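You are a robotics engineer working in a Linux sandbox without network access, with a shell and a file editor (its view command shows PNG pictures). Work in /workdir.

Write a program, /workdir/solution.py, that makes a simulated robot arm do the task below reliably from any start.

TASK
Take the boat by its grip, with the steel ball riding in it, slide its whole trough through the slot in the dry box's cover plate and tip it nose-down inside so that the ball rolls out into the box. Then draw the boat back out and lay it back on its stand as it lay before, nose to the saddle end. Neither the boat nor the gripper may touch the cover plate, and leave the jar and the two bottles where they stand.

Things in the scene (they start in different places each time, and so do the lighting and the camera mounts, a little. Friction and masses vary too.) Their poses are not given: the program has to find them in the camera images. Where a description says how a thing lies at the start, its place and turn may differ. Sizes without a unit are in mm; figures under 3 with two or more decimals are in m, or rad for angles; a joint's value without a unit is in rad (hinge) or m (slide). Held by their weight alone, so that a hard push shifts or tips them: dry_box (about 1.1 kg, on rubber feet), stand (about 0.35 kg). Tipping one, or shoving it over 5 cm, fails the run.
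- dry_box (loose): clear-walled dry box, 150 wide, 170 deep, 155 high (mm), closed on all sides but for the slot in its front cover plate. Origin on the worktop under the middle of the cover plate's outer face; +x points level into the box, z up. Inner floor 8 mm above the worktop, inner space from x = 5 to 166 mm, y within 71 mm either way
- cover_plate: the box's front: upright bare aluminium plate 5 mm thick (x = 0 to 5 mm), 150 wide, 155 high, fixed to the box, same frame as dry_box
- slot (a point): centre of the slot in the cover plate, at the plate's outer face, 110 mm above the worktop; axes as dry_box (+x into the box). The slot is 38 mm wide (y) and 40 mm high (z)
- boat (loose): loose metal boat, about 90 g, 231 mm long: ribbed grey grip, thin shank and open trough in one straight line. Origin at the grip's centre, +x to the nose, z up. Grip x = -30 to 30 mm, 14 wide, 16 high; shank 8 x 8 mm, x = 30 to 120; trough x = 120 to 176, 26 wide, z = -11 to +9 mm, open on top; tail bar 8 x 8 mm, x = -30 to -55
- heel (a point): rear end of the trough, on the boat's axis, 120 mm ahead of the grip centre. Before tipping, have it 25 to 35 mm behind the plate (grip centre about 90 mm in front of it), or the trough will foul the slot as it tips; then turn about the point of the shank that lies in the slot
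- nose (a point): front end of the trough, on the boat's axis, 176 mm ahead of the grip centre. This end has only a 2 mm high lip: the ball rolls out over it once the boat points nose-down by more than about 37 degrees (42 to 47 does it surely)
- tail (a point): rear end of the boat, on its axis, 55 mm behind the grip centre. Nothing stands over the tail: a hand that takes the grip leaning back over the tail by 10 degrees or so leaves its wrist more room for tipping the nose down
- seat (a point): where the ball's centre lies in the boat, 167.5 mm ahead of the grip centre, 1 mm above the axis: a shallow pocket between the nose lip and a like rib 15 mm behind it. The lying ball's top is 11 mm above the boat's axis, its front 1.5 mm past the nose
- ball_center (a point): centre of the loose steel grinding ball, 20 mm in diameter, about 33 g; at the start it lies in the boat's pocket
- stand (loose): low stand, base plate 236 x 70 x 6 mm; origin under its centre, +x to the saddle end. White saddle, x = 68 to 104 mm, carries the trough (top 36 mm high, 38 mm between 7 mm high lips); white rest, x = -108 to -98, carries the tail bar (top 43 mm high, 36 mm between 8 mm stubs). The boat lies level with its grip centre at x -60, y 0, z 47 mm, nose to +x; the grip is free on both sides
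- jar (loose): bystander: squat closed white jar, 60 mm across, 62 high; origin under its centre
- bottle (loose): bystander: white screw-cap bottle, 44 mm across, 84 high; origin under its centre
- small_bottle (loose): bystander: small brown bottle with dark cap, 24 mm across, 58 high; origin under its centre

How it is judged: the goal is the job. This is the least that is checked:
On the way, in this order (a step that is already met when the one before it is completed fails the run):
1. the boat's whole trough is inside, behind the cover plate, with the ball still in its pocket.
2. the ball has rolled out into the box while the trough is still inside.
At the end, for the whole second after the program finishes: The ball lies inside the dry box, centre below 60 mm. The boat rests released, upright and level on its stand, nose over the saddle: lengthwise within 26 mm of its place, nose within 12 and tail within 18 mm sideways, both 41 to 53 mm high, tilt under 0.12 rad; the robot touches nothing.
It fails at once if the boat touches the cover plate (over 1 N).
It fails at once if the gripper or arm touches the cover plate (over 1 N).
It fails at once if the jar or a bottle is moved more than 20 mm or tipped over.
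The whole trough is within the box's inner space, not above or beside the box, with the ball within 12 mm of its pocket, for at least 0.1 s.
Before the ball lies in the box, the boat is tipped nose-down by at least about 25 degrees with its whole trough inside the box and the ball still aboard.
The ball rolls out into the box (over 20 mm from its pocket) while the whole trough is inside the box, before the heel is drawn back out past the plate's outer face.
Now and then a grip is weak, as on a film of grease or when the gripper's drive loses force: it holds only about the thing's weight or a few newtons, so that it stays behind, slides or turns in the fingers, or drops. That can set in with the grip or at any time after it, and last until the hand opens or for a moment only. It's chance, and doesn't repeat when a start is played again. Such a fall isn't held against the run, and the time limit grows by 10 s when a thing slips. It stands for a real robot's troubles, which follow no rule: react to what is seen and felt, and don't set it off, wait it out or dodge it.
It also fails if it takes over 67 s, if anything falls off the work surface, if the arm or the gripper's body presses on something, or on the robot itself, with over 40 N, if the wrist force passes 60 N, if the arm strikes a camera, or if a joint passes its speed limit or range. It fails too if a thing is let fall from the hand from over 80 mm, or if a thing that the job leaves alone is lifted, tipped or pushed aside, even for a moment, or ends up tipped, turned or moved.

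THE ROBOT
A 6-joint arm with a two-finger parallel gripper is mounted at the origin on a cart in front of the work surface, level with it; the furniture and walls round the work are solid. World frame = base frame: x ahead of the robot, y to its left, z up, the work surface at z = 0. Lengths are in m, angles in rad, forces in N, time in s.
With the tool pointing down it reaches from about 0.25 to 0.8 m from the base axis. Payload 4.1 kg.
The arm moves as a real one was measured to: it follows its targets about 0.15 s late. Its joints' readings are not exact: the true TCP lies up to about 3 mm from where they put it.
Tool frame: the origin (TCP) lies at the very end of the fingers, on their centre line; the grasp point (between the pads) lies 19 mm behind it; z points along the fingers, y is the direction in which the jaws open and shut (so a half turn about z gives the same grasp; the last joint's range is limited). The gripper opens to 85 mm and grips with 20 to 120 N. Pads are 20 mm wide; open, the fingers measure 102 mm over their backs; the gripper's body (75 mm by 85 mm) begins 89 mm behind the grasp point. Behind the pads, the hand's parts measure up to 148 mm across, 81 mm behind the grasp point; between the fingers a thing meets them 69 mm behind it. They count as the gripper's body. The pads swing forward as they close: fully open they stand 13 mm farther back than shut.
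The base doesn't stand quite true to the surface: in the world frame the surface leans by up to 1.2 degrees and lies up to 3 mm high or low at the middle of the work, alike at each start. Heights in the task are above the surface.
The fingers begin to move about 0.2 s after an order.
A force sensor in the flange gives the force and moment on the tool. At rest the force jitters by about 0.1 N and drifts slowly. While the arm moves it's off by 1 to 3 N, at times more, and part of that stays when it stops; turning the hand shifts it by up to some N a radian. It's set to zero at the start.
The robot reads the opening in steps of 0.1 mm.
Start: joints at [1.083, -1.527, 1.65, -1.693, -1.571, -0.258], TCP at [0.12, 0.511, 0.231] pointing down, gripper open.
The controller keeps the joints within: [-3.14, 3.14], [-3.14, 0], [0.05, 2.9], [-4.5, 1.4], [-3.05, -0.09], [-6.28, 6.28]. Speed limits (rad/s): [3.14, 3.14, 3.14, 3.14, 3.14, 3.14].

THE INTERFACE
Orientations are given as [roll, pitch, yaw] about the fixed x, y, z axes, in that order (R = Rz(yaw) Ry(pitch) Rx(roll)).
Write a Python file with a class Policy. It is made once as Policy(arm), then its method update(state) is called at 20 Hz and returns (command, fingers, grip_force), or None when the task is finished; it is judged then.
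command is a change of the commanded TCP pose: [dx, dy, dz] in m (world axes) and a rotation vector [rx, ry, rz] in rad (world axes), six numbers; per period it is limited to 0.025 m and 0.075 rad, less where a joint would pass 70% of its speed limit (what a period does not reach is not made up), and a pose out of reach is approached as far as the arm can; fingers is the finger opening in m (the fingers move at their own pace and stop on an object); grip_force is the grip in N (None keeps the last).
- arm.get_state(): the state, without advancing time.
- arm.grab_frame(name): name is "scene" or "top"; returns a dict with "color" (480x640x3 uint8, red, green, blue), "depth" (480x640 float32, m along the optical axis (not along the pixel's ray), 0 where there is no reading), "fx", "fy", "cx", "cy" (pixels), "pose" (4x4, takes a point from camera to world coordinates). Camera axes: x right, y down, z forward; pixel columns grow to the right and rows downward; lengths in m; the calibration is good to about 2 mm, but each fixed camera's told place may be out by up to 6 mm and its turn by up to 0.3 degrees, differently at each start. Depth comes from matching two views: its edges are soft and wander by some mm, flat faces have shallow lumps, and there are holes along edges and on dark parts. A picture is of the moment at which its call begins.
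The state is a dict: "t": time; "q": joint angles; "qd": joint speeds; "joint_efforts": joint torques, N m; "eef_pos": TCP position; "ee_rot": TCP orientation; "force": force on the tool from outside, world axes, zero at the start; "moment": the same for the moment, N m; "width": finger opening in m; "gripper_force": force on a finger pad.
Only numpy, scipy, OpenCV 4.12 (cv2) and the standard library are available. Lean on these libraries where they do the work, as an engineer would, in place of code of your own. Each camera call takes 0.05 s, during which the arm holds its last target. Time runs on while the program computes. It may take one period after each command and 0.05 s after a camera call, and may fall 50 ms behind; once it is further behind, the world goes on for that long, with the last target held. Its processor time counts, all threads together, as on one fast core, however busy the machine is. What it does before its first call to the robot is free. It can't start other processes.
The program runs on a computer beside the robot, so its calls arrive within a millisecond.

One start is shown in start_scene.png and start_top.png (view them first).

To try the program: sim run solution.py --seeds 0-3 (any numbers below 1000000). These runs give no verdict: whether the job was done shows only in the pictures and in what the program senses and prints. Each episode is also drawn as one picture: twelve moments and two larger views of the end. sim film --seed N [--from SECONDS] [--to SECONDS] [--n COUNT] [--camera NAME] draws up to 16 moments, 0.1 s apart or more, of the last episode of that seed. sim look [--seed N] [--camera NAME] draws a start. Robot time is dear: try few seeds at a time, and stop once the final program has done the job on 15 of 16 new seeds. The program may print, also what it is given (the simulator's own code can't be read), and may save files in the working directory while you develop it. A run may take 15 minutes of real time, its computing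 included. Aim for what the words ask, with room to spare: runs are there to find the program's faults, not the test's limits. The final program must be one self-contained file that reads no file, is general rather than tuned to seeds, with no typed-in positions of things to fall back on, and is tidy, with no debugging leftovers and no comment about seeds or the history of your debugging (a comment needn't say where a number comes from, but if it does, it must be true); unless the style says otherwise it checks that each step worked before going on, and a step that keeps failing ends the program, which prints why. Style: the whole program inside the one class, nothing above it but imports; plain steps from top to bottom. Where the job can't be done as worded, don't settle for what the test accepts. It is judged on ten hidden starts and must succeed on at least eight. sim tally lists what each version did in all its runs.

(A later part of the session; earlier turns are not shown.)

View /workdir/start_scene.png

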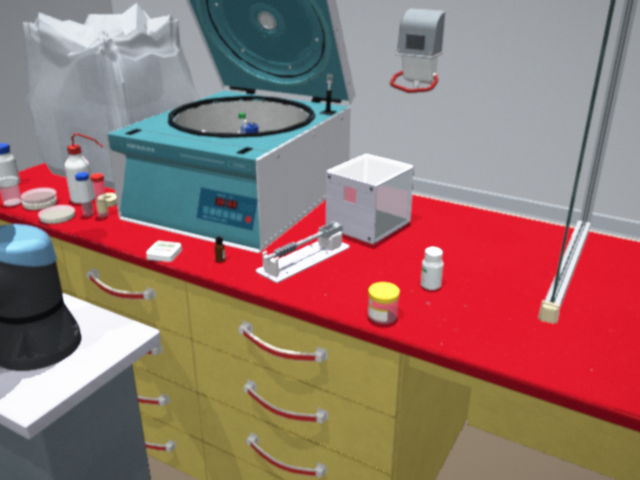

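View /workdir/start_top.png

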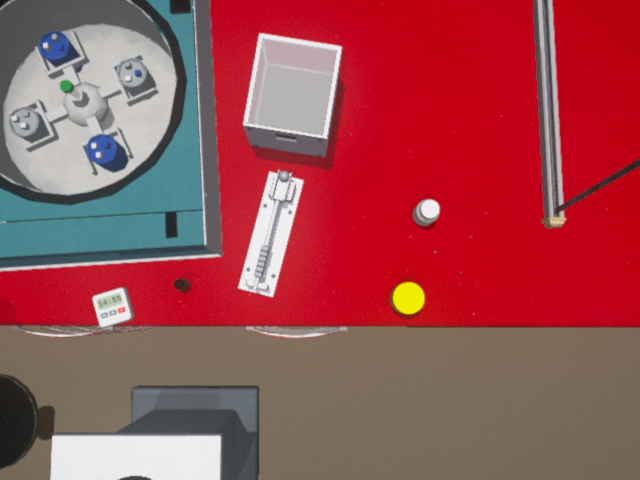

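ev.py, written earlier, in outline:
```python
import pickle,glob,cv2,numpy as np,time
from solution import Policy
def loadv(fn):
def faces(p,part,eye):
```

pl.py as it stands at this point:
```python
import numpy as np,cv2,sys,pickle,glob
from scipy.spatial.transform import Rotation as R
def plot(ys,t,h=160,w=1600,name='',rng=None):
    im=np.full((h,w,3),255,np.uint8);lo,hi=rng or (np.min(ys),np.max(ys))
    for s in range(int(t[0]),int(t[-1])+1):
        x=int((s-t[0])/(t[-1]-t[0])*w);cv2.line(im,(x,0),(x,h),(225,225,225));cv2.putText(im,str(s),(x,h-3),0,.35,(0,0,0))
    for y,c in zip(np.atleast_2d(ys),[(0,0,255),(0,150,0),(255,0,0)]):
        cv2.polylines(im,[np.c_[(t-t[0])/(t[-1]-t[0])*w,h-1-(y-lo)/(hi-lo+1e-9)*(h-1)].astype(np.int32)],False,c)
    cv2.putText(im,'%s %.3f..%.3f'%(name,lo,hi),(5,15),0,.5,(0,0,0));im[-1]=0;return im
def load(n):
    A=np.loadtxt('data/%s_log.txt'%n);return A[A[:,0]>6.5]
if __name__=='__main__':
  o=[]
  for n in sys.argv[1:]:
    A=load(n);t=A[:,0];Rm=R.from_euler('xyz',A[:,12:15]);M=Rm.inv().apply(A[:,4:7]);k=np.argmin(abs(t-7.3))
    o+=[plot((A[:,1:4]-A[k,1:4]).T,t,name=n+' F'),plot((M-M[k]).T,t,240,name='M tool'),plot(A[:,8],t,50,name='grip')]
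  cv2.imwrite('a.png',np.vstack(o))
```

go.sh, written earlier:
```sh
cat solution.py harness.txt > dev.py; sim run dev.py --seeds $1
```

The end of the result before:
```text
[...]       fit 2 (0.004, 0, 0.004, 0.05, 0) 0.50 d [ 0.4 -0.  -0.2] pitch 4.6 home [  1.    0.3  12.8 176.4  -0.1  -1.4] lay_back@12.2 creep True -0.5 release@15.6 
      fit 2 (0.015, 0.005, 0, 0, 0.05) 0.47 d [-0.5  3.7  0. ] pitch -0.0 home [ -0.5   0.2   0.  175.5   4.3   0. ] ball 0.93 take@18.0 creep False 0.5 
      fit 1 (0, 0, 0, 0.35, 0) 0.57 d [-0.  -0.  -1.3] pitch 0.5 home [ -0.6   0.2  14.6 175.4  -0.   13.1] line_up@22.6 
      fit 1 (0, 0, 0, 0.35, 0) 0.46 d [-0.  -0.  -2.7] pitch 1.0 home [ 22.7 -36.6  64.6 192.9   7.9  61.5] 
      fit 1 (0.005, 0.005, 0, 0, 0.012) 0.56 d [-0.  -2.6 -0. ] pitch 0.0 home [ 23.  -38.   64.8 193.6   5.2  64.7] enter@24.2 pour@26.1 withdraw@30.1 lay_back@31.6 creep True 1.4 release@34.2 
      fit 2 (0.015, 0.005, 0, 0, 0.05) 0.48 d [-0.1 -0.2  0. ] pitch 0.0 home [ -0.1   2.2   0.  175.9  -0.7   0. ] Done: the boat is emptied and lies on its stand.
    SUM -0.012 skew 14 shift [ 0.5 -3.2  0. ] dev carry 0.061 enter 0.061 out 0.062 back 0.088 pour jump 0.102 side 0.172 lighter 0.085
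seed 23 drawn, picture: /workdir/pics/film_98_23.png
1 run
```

```bash
cd /workdir; cat > ev5.py <<'E'
from ev import *
from scipy.spatial.transform import Rotation as R
import os
for f in sorted(glob.glob('data/r*_log.txt'),key=os.path.getmtime)[-9:]:
    n=f[:-8];fs=sorted([g for g in glob.glob(n+'_0*.pkl')+glob.glob(n+'_1*.pkl')],key=os.path.getmtime);st,v,d=pickle.load(open(fs[-1],'rb'));p=Policy(None);vars(p).update(d)
    A=np.loadtxt(f);pts=[]
    for b in(p.SHANK,p.TROUGH):pts.append([[x,y,z] for x in np.arange(b[0],b[1]+1e-6,.001) for y in(-b[2],b[2]) for z in b[3:]])
    tr=np.array(pts[1]);pts=np.vstack(pts+[[[.1675,0,.011]]]);gap=[];tip=[];M=[]
    for a in A:
        p.state={'eef_pos':a[9:12],'ee_rot':a[12:15]};T=np.linalg.inv(p.box)@p.raised(p.held_boat(),-.002);q=p.apply(T,pts)
        if p.apply(T,p.NOSE)[0]<-.01 or a[8]<50:continue
        dx=np.maximum(np.maximum(-q[:,0],q[:,0]-.005),0);dh=np.maximum(np.minimum(.019-abs(q[:,1]),.02-abs(q[:,2]-.11)),0)
        gap.append(np.hypot(dx,dh).min());tip.append([np.degrees(-np.arcsin(T[2,0])),p.apply(T,tr)[:,0].min()*1e3,gap[-1]*1e3]);M.append(R.from_euler('xyz',a[12:15]).inv().apply(a[4:7])[1])
    if not gap:continue
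    tip=np.array(tip);k=tip[:,0]>3;i=np.flatnonzero(k)
    print(n,'min gap %.1f'%(min(gap)*1e3),'tipping gap %.1f'%tip[k,2].min(),'max tip %.1f'%tip[:,0].max(),'heel x min %.1f'%tip[k,1].min(),'ball moment %.3f'%(np.mean(M[i[-1]+8:i[-1]+30])-np.mean(M[max(i[0]-32,0):i[0]-10])),'q',A[:,15:].min(0),A[:,15:].max(0))
E
python3 ev5.py; sed -n 268,400p solution.py
```

```text
data/r0.41435 min gap 5.8 tipping gap 8.2 max tip 45.0 heel x min 15.9 ball moment 0.125 q [-1.1 -2.2  0.9 -2.9 -1.7 -0.8] [ 1.1 -0.9  2.4 -1.3 -1.2 -0.3]
data/r0.39829 min gap 5.4 tipping gap 7.9 max tip 45.0 heel x min 15.4 ball moment 0.143 q [-1.  -2.2  1.  -3.2 -1.6 -0.6] [ 1.1 -1.   2.5 -1.5 -1.2 -0.3]
data/r0.42601 min gap 4.7 tipping gap 7.4 max tip 45.0 heel x min 14.6 ball moment 0.116 q [-1.2 -2.2  1.1 -2.6 -1.7 -1.1] [ 1.1 -1.   2.5 -1.4 -1.  -0.3]
data/r0.39963 min gap 5.8 tipping gap 8.3 max tip 45.0 heel x min 15.9 ball moment 0.107 q [-1.2 -2.2  0.8 -2.7 -1.7 -1. ] [ 1.1 -0.8  2.4 -1.3 -1.1 -0.3]
data/r0.41681 min gap 5.8 tipping gap 8.2 max tip 45.0 heel x min 15.9 ball moment 0.080 q [-1.1 -2.2  0.9 -2.9 -1.7 -0.7] [ 1.1 -0.8  2.4 -1.3 -1.2 -0.3]
data/r0.41776 min gap 5.6 tipping gap 8.0 max tip 45.0 heel x min 15.6 ball moment 0.129 q [-1.1 -2.2  0.7 -2.7 -1.7 -1. ] [ 1.1 -0.8  2.2 -1.2 -1.  -0.3]
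data/r0.42665 min gap 5.9 tipping gap 8.2 max tip 45.0 heel x min 15.9 ball moment 0.109 q [-1.2 -2.2  0.8 -2.7 -1.8 -1.1] [ 1.1 -0.8  2.5 -1.3 -1.1 -0.3]
data/r0.40594 min gap 4.6 tipping gap 7.3 max tip 45.0 heel x min 14.5 ball moment 0.115 q [-1.1 -2.2  1.3 -3.7 -1.6 -0.8] [ 1.1 -1.1  2.7 -1.7 -1.  -0.3]
        raise self.Trouble("the ball has not rolled out")

    def withdraw(self):
        """Draws the level boat straight out of the slot."""
        yield from self.move(self.front @ self.hold, 0.08)

    def lay_back(self):
        """Carries the boat to its stand and lowers it until it is felt to lie there."""
        down = self.home @ self.hold
        over = self.raised(down, 0.010)
        via = np.r_[over[:2, 3], max(self.target[2, 3], over[2, 3])] + self.swerve
        yield from self.move(over, 0.08, via=via, least=1.2)
        self.grip = self.load = None
        yield from self.creep(down, beyond=0.004)

    def release(self, let_go):
        """Opens the fingers and draws the hand up and back, out of the cameras' way."""
        self.grip = self.load = None
        self.fingers = self.OPEN
        yield from self.wait(0.7, bumps=True)
        self.target = self.tcp()
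        away = self.levelled(let_go) @ self.pose((-0.03, 0, 0)) @ self.hand_on_boat(*self.grasp)
        away = self.raised(away, 0.14 - self.height(away))
        yield from self.move(away, 0.08, via=np.r_[self.target[:2, 3], away[2, 3]])
        yield from self.wait(0.3)

    def find_boat(self, views, let_go):
        """Looks for the boat on its stand and, unless it was laid there, round where it was let go."""
        boat, score = self.fit_boat(views, self.home, (0.015, 0.005, 0, 0, 0.05))
        if not self.on_stand(let_go) or score < 0.38:
            flat = self.levelled(let_go)
            for height, spans in ((0.010, (0.05, 0.04, 0, 0, 0.3)), (0.030, (0.03, 0.03, 0.025, 0.3, 0.2))):
                guess = self.raised(flat, height - self.height(flat))
                other, other_score = self.fit_boat(views, guess, spans, effort=3)
                if other_score > score + 0.05:      # a freer fit always scores a little better
                    boat, score = other, other_score
        if score < 0.35:
            raise RuntimeError("cannot find the boat after letting it go")
        return boat

    def recover(self):
        """After a slip or a bump: sets the boat down, on its stand if it can still be carried there."""
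        grip, self.grip, self.load = self.grip, None, None
        yield from self.move(self.tcp(), 0.05, bumps=True)
        if grip is None or self.on_stand(self.held_boat()):     # it has not been lifted yet
            return
        yield from self.wait(0.5, bumps=True)
        if self.apply(np.linalg.inv(self.box) @ self.held_boat(), self.NOSE)[0] > 0:
            if self.differs_from(grip):
                raise RuntimeError("the boat has slipped in the slot and cannot be drawn out clear of the plate")
            if self.entered and self.pitch(self.held_boat()) > 0.02:
                yield from self.move(self.tipped(0) @ self.hold, 0.05)
            yield from self.withdraw()
        if self.state["width"] < 0.004:                         # it has fallen out
            return
        self.refit_hold()
        x, y, _ = self.apply(np.linalg.inv(self.home) @ self.held_boat(), self.MID_TROUGH)
        over_saddle = 0.125 < x < 0.17 and abs(y) < 0.012
        if over_saddle or (yield from self.raise_nose()):
            yield from self.lay_back()
        else:
            yield from self.lay_on_worktop()

    def raise_nose(self):
        """Turns the hand to bring the boat level; False if the boat is too loose to follow."""
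        if self.state["gripper_force"] < 0.7 * self.GRIP_FORCE:
            return False
        boat = self.held_boat()
        turn = min(self.pitch(boat), np.radians(10))
        yield from self.move(self.pitched(boat, -turn) @ self.hold, 0.05, bumps=True)
        yield from self.wait(0.3)
        self.refit_hold()
        if self.pitch(self.held_boat()) > self.pitch(boat) - turn + np.radians(5):
            return False
        level = self.levelled(self.held_boat())
        yield from self.move(self.raised(level, max(0.09 - self.height(level), 0)) @ self.hold, 0.05)
        return True

    def lay_on_worktop(self):
        """Lowers the grip of a loose boat, whose nose already rests on something, until it lies."""
        nose = self.apply(self.held_boat(), self.NOSE)
        flat = self.levelled(self.held_boat())
        flat[:3, 3] += nose - self.apply(flat, self.NOSE)
        self.hold = self.hand_on_boat(*self.grasp)
        down = flat @ self.hold
        down = self.raised(down, 0.009 - self.height(down))
        yield from self.move(self.raised(down, min(self.height(self.target), 0.06) - 0.009), 0.05, bumps=True)
        yield from self.creep(down)

    # ---------------------------------------------------------------- checks

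    def check_touch(self, bumps):
        """Raises Trouble if the fingers or the wrist feel that something has changed."""
        if self.grip and self.differs_from(self.grip):
            raise self.Trouble("the grip has changed")
        if self.load is not None and np.linalg.norm(self.moments[-1] - self.load) > 0.15:
            raise self.Trouble("the load on the wrist has changed")
        if not bumps and len(self.moments) > 2 and np.linalg.norm(np.diff(self.moments, 2, axis=0)[-1]) > 0.5:
            raise self.Trouble("the hand has felt a bump")

    def differs_from(self, grip):
        return abs(self.state["width"] - grip[0]) > 0.0002 or abs(self.state["gripper_force"] - grip[1]) > 2.5

    def check_pitch(self, views, limit):
        """Raises Trouble if the boat is seen to have turned in the fingers."""
        boat = self.held_boat()
        seen, score = self.fit_boat(views[1:], boat, (0, 0, 0, 0.35, 0), held=True)
        if abs(self.pitch(seen) - self.pitch(boat)) > limit or score < 0.25:
            raise self.Trouble("the boat has turned in the fingers")

    def refit_hold(self):
        """Measures how the boat now sits between the pads, turned or slid as it may be."""
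        views, boat = self.look(2), self.held_boat()
        boat, _ = self.fit_boat(views, self.pitched(boat, 0.35), (0.01, 0, 0.015, 0.6, 0), held=True, effort=2)
        boat, _ = self.fit_boat(views, boat, (0.004, 0, 0.004, 0.05, 0), held=True)
        self.hold = np.linalg.inv(boat) @ self.tcp()

    def on_stand(self, boat):
        tail, nose = self.apply(np.linalg.inv(self.home) @ boat, [(self.TAIL[0], 0, 0), self.NOSE])
        return (abs(nose[0] - self.NOSE[0]) < 0.018 and abs(nose[1]) < 0.010 and abs(tail[1]) < 0.016
                and max(abs(nose[2]), abs(tail[2])) < 0.005)

    def ball_in_pocket(self, top, boat):
        """Compares the pocket with how it looked at the start, with the ball in it."""
        shading = self.pocket_shading(top, boat, 7)
        return cv2.matchTemplate(shading, self.ball_shading, cv2.TM_CCORR_NORMED).max() > 0.76

    def pocket_shading(self, top, boat, margin):
        """How the brightness changes along the boat, on a 1 mm grid over the pocket and a margin."""
        x, y = np.meshgrid(np.arange(-14 - margin, 7 + margin), np.arange(-7 - margin, 8 + margin))
        pixels = self.project(top, self.apply(boat, self.SEAT + 0.001 * np.dstack([x, y, 0 * x])))
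        bright = cv2.remap(np.log(top["color"][..., 1] + 10), pixels.astype(np.float32), None, cv2.INTER_CUBIC)
        return bright[:, 2:] - bright[:, :-2]
```

```bash
cd /workdir; sim run solution.py --seeds 500-507 | grep -v printed
```

```text
seed 500: ran (26.0 s, 0.35 s of it while the program computed)
  peaks (forces smoothed over 0.04 s; joint_speed as a share of its limit): {'wrist_N': 4.81, 'joint_speed': 0.49}
    Done: the boat is emptied and lies on its stand.
seed 501: ran (52.45 s, 0.9 s of it while the program computed)
  peaks (forces smoothed over 0.04 s; joint_speed as a share of its limit): {'wrist_N': 4.88, 'joint_speed': 0.5}
    At 12.5 s the load on the wrist has changed; setting the boat down.
    At 25.2 s the boat has turned in the fingers; setting the boat down.
    Done: the boat is emptied and lies on its stand.
seed 502: ran (27.05 s, 0.35 s of it while the program computed)
  peaks (forces smoothed over 0.04 s; joint_speed as a share of its limit): {'wrist_N': 4.56, 'joint_speed': 0.49}
    Done: the boat is emptied and lies on its stand.
seed 503: ran (26.25 s, 0.35 s of it while the program computed)
  peaks (forces smoothed over 0.04 s; joint_speed as a share of its limit): {'wrist_N': 4.22, 'joint_speed': 0.5}
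    Done: the boat is emptied and lies on its stand.
seed 504: ran (27.9 s, 0.3 s of it while the program computed)
  peaks (forces smoothed over 0.04 s; joint_speed as a share of its limit): {'wrist_N': 4.25, 'joint_speed': 0.45}
    Done: the boat is emptied and lies on its stand.
seed 505: ran (27.52 s, 0.32 s of it while the program computed)
  peaks (forces smoothed over 0.04 s; joint_speed as a share of its limit): {'wrist_N': 3.88, 'joint_speed': 0.44}
    Done: the boat is emptied and lies on its stand.
seed 506: ran (26.07 s, 0.32 s of it while the program computed)
  peaks (forces smoothed over 0.04 s; joint_speed as a share of its limit): {'wrist_N': 4.17, 'joint_speed': 0.5}
    Done: the boat is emptied and lies on its stand.
seed 507: ran (26.01 s, 0.31 s of it while the program computed)
  peaks (forces smoothed over 0.04 s; joint_speed as a share of its limit): {'wrist_N': 4.3, 'joint_speed': 0.46}
    Done: the boat is emptied and lies on its stand.
seed 500 drawn, picture: /workdir/pics/film_106_500.png
seed 501 drawn, picture: /workdir/pics/film_106_501.png
seed 502 drawn, picture: /workdir/pics/film_106_502.png
seed 503 drawn, picture: /workdir/pics/film_106_503.png
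seed 504 drawn, picture: /workdir/pics/film_106_504.png
seed 505 drawn, picture: /workdir/pics/film_106_505.png
seed 506 drawn, picture: /workdir/pics/film_106_506.png
seed 507 drawn, picture: /workdir/pics/film_106_507.png
8 run
```

```bash
cd /workdir; sim film --seed 501 --from 11.6 --to 13.1 --n 16 --camera scene; cp $(ls -t pics/part* | head -1) a.png; sim film --seed 501 --from 23.8 --to 26.2 --n 4 --camera scene; cp $(ls -t pics/part* | head -1) b.png; sh go.sh 501
```

View /workdir/a.png

View /workdir/b.png

```text
picture: /workdir/pics/part_2_501.png
picture: /workdir/pics/part_3_501.png
seed 501: ran (26.48 s, 0.33 s of it while the program computed)
  peaks (forces smoothed over 0.04 s; joint_speed as a share of its limit): {'wrist_N': 4.58, 'joint_speed': 0.5}
  printed:
    /workdir/data/r0.42269 
      fit 1 (0.008, 0.004, 0, 0, 0.04) 0.50 d [-0.7  1.2 -0. ] pitch -0.0 home [ -0.7   1.9  -0.  175.3   1.1  -0. ] sight_hand@0.0 take@6.0 creep False 0.5 
      fit 1 (0, 0, 0, 0.35, 0) 0.55 d [-0.  -0.  -2.1] pitch 0.9 home [ -0.9   2.   14.9 175.1   0.   12.2] line_up@10.6 
      fit 1 (0, 0, 0, 0.35, 0) 0.48 d [-0.  -0.  -2.7] pitch 1.1 home [ 60.7 -22.7  65.  235.8 -40.6  61.5] 
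      fit 1 (0.005, 0.005, 0, 0, 0.012) 0.59 d [0.1 0.6 0. ] pitch 0.0 home [ 60.8 -23.4  64.8 236.  -39.7  64.7] enter@12.3 pour@14.1 withdraw@18.1 lay_back@19.5 creep True 0.6 release@22.5 
      fit 2 (0.015, 0.005, 0, 0, 0.05) 0.51 d [-0.4  0.  -0. ] pitch 0.0 home [ -0.4  -0.6  -0.  175.6   0.2  -0. ] Done: the boat is emptied and lies on its stand.
    SUM 0.01 skew 2 shift [-8.   1.4  0. ] dev carry 0.058 enter 0.076 out 0.062 back 0.065 pour jump 0.185 side 0.115 lighter 0.050
seed 501 drawn, picture: /workdir/pics/film_107_501.png
1 run
```

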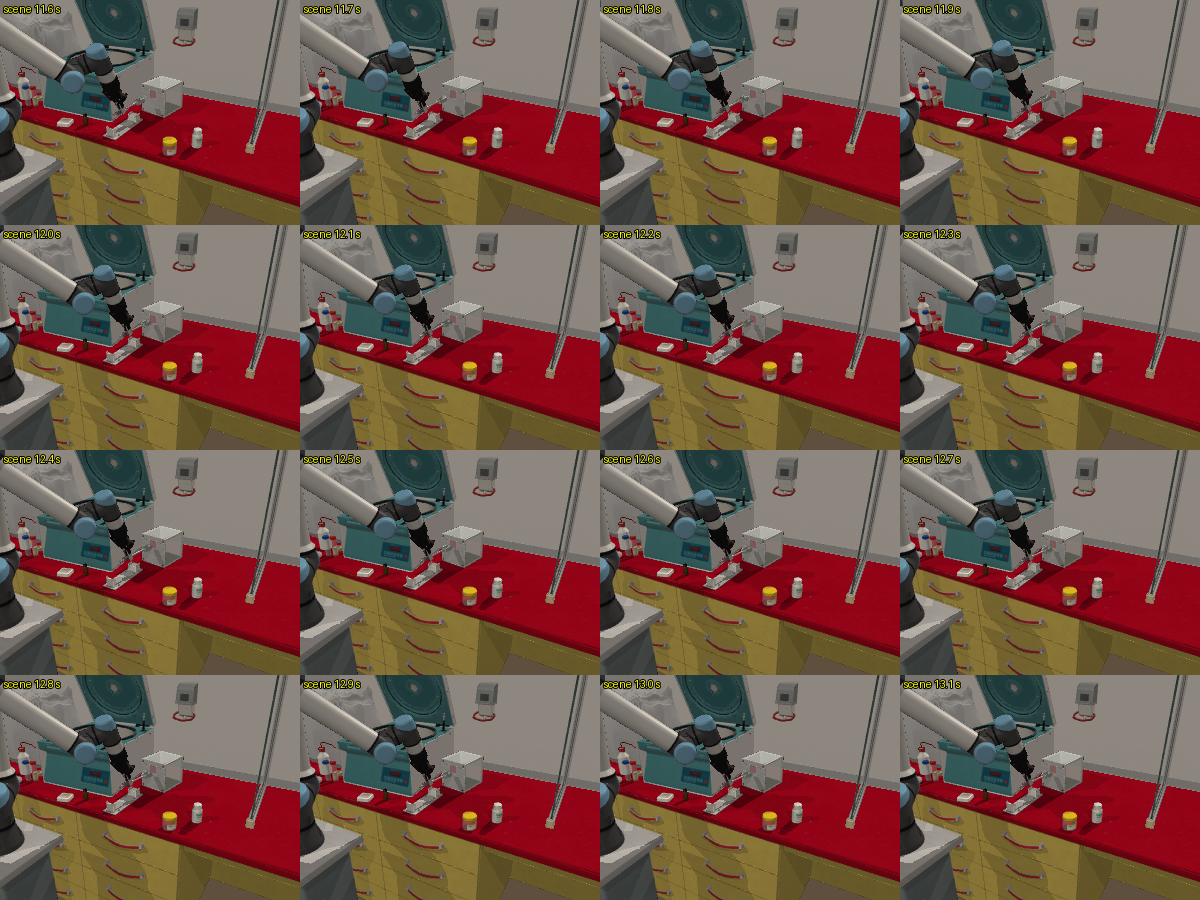

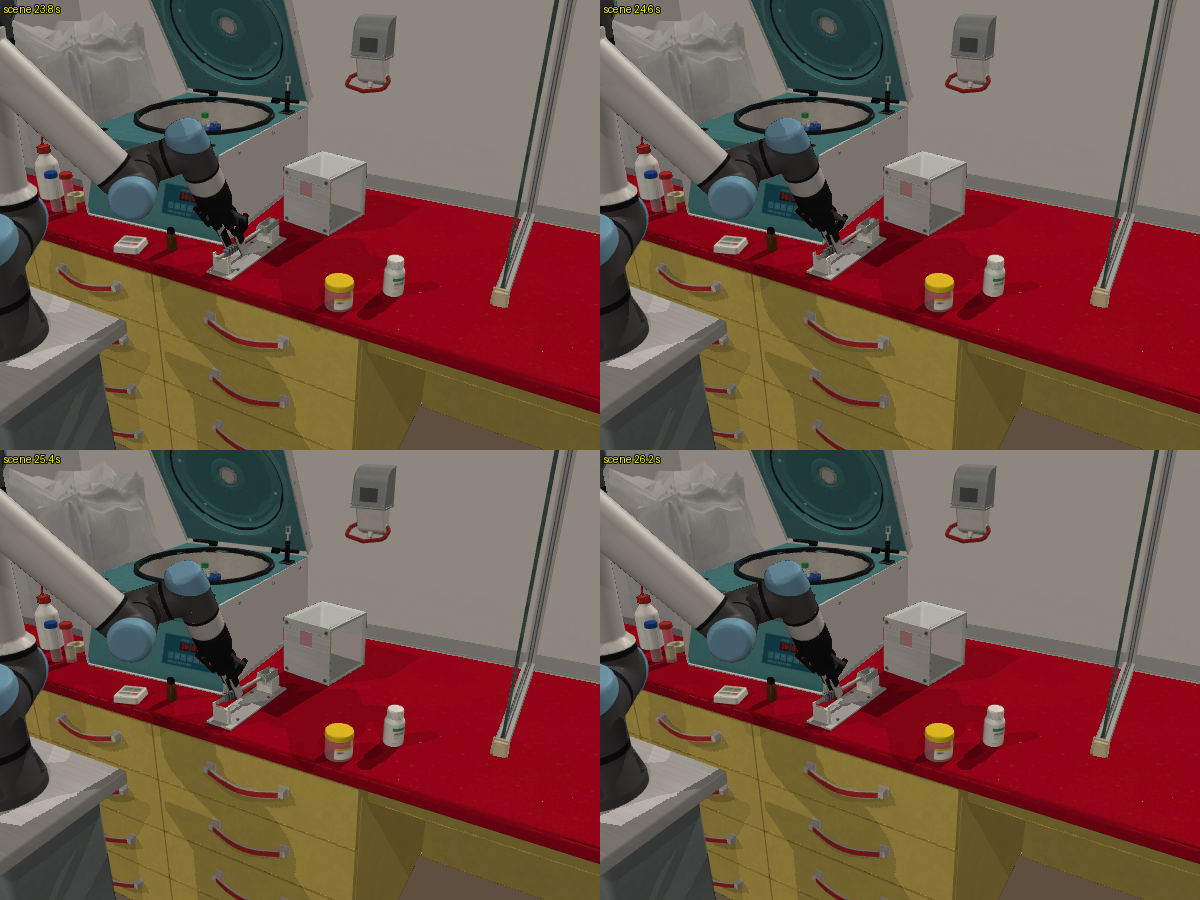

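```bash
cd /workdir; python3 - <<'E'
from pl import *
np.set_printoptions(suppress=True,precision=3,linewidth=200)
A=load('r0.42269');t=A[:,0];Rm=R.from_euler('xyz',A[:,12:15]);M=Rm.inv().apply(A[:,4:7]);k=np.argmin(abs(t-14.1))
print(np.c_[t,np.degrees((Rm*Rm[k].inv()).magnitude()),M-M[k],A[:,7]*1e3,A[:,8]][(t>15.1)&(t<16)])
E
sim run solution.py --seeds 508-515 | grep -vE "printed|drawn"; sim tally | tail -4
python3 - <<'E'
import cv2,numpy as np,glob
o=[]
for s in range(500,516):
    f=[g for g in glob.glob('pics/film_*_%d.png'%s) if '107_' not in g][0];im=cv2.imread(f)[675:]
    a=im[15:335,170:480].copy();cv2.putText(a,str(s),(240,20),0,.6,(0,255,255));o.append(cv2.resize(a,None,fx=1.4,fy=1.4,interpolation=cv2.INTER_CUBIC))
cv2.imwrite('a.png',np.vstack([np.hstack(o[i:i+4]) for i in range(0,16,4)]))
E
```

View /workdir/a.png

```text
[[15.117 22.784 -0.008  0.781 -0.     9.17  81.118]
 [15.167 25.074  0.     0.873  0.004  9.17  81.113]
 [15.217 27.333 -0.012  0.949 -0.003  9.17  81.107]
 [15.267 29.533 -0.012  1.044  0.006  9.17  81.1  ]
 [15.317 31.649 -0.014  1.124 -0.003  9.17  81.095]
 [15.367 33.653 -0.021  1.209 -0.004  9.17  81.09 ]
 [15.417 35.526 -0.01   1.268  0.004  9.17  81.085]
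 [15.467 37.25  -0.002  1.337 -0.006  9.17  81.084]
 [15.517 38.805 -0.014  1.386 -0.007  9.17  81.085]
 [15.567 40.18  -0.002  1.428  0.003  9.17  81.067]
 [15.617 41.362  0.003  1.51   0.004  9.17  81.133]
 [15.667 42.354 -0.097  1.511  0.005  9.17  81.201]
 [15.717 43.159 -0.012  1.577  0.012  9.17  81.188]
 [15.767 43.781 -0.006  1.576 -0.01   9.17  81.207]
 [15.817 44.234 -0.008  1.595 -0.001  9.17  81.145]
 [15.867 44.542 -0.009  1.611 -0.001  9.17  81.142]
 [15.917 44.74  -0.003  1.605 -0.003  9.17  81.1  ]
 [15.967 44.851 -0.004  1.602  0.002  9.17  81.087]]
seed 508: ran (26.87 s, 0.37 s of it while the program computed)
  peaks (forces smoothed over 0.04 s; joint_speed as a share of its limit): {'wrist_N': 4.55, 'joint_speed': 0.49}
    Done: the boat is emptied and lies on its stand.
seed 509: ran (13.13 s, 0.43 s of it while the program computed)
  peaks (forces smoothed over 0.04 s; joint_speed as a share of its limit): {'wrist_N': 37.5, 'joint_speed': 0.28}
    At 10.1 s the grip has changed; setting the boat down.
    Stopped: the hand has felt a bump
seed 510: ran (26.22 s, 0.33 s of it while the program computed)
  peaks (forces smoothed over 0.04 s; joint_speed as a share of its limit): {'wrist_N': 4.17, 'joint_speed': 0.47}
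    Done: the boat is emptied and lies on its stand.
seed 511: ran (26.98 s, 0.33 s of it while the program computed)
  peaks (forces smoothed over 0.04 s; joint_speed as a share of its limit): {'wrist_N': 3.46, 'joint_speed': 0.46}
    Done: the boat is emptied and lies on its stand.
seed 512: ran (27.19 s, 0.39 s of it while the program computed)
  peaks (forces smoothed over 0.04 s; joint_speed as a share of its limit): {'wrist_N': 4.44, 'joint_speed': 0.46}
    Done: the boat is emptied and lies on its stand.
seed 513: ran (26.92 s, 0.27 s of it while the program computed)
  peaks (forces smoothed over 0.04 s; joint_speed as a share of its limit): {'wrist_N': 4.61, 'joint_speed': 0.46}
    Done: the boat is emptied and lies on its stand.
seed 514: ran (27.18 s, 0.33 s of it while the program computed)
  peaks (forces smoothed over 0.04 s; joint_speed as a share of its limit): {'wrist_N': 3.98, 'joint_speed': 0.5}
    Done: the boat is emptied and lies on its stand.
seed 515: ran (26.29 s, 0.29 s of it while the program computed)
  peaks (forces smoothed over 0.04 s; joint_speed as a share of its limit): {'wrist_N': 4.01, 'joint_speed': 0.48}
    Done: the boat is emptied and lies on its stand.
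8 run
version 11, dev.py: 5 runs, on seeds 122,125,129,134-135; peak wrist force 8 N, highest fall 24 mm, largest shift of a thing to be left alone 0 mm
version 12, dev.py: 5 runs, on seeds 133-136,501; peak wrist force 5 N, highest fall 25 mm, largest shift of a thing to be left alone 0 mm
version 13, dev.py: 1 runs, on seeds 23; peak wrist force 3 N, highest fall 12 mm, largest shift of a thing to be left alone 0 mm
version 14, solution.py as it stands: 16 runs, on seeds 500-515; peak wrist force 38 N, highest fall 24 mm, largest shift of a thing to be left alone 0 mm
```

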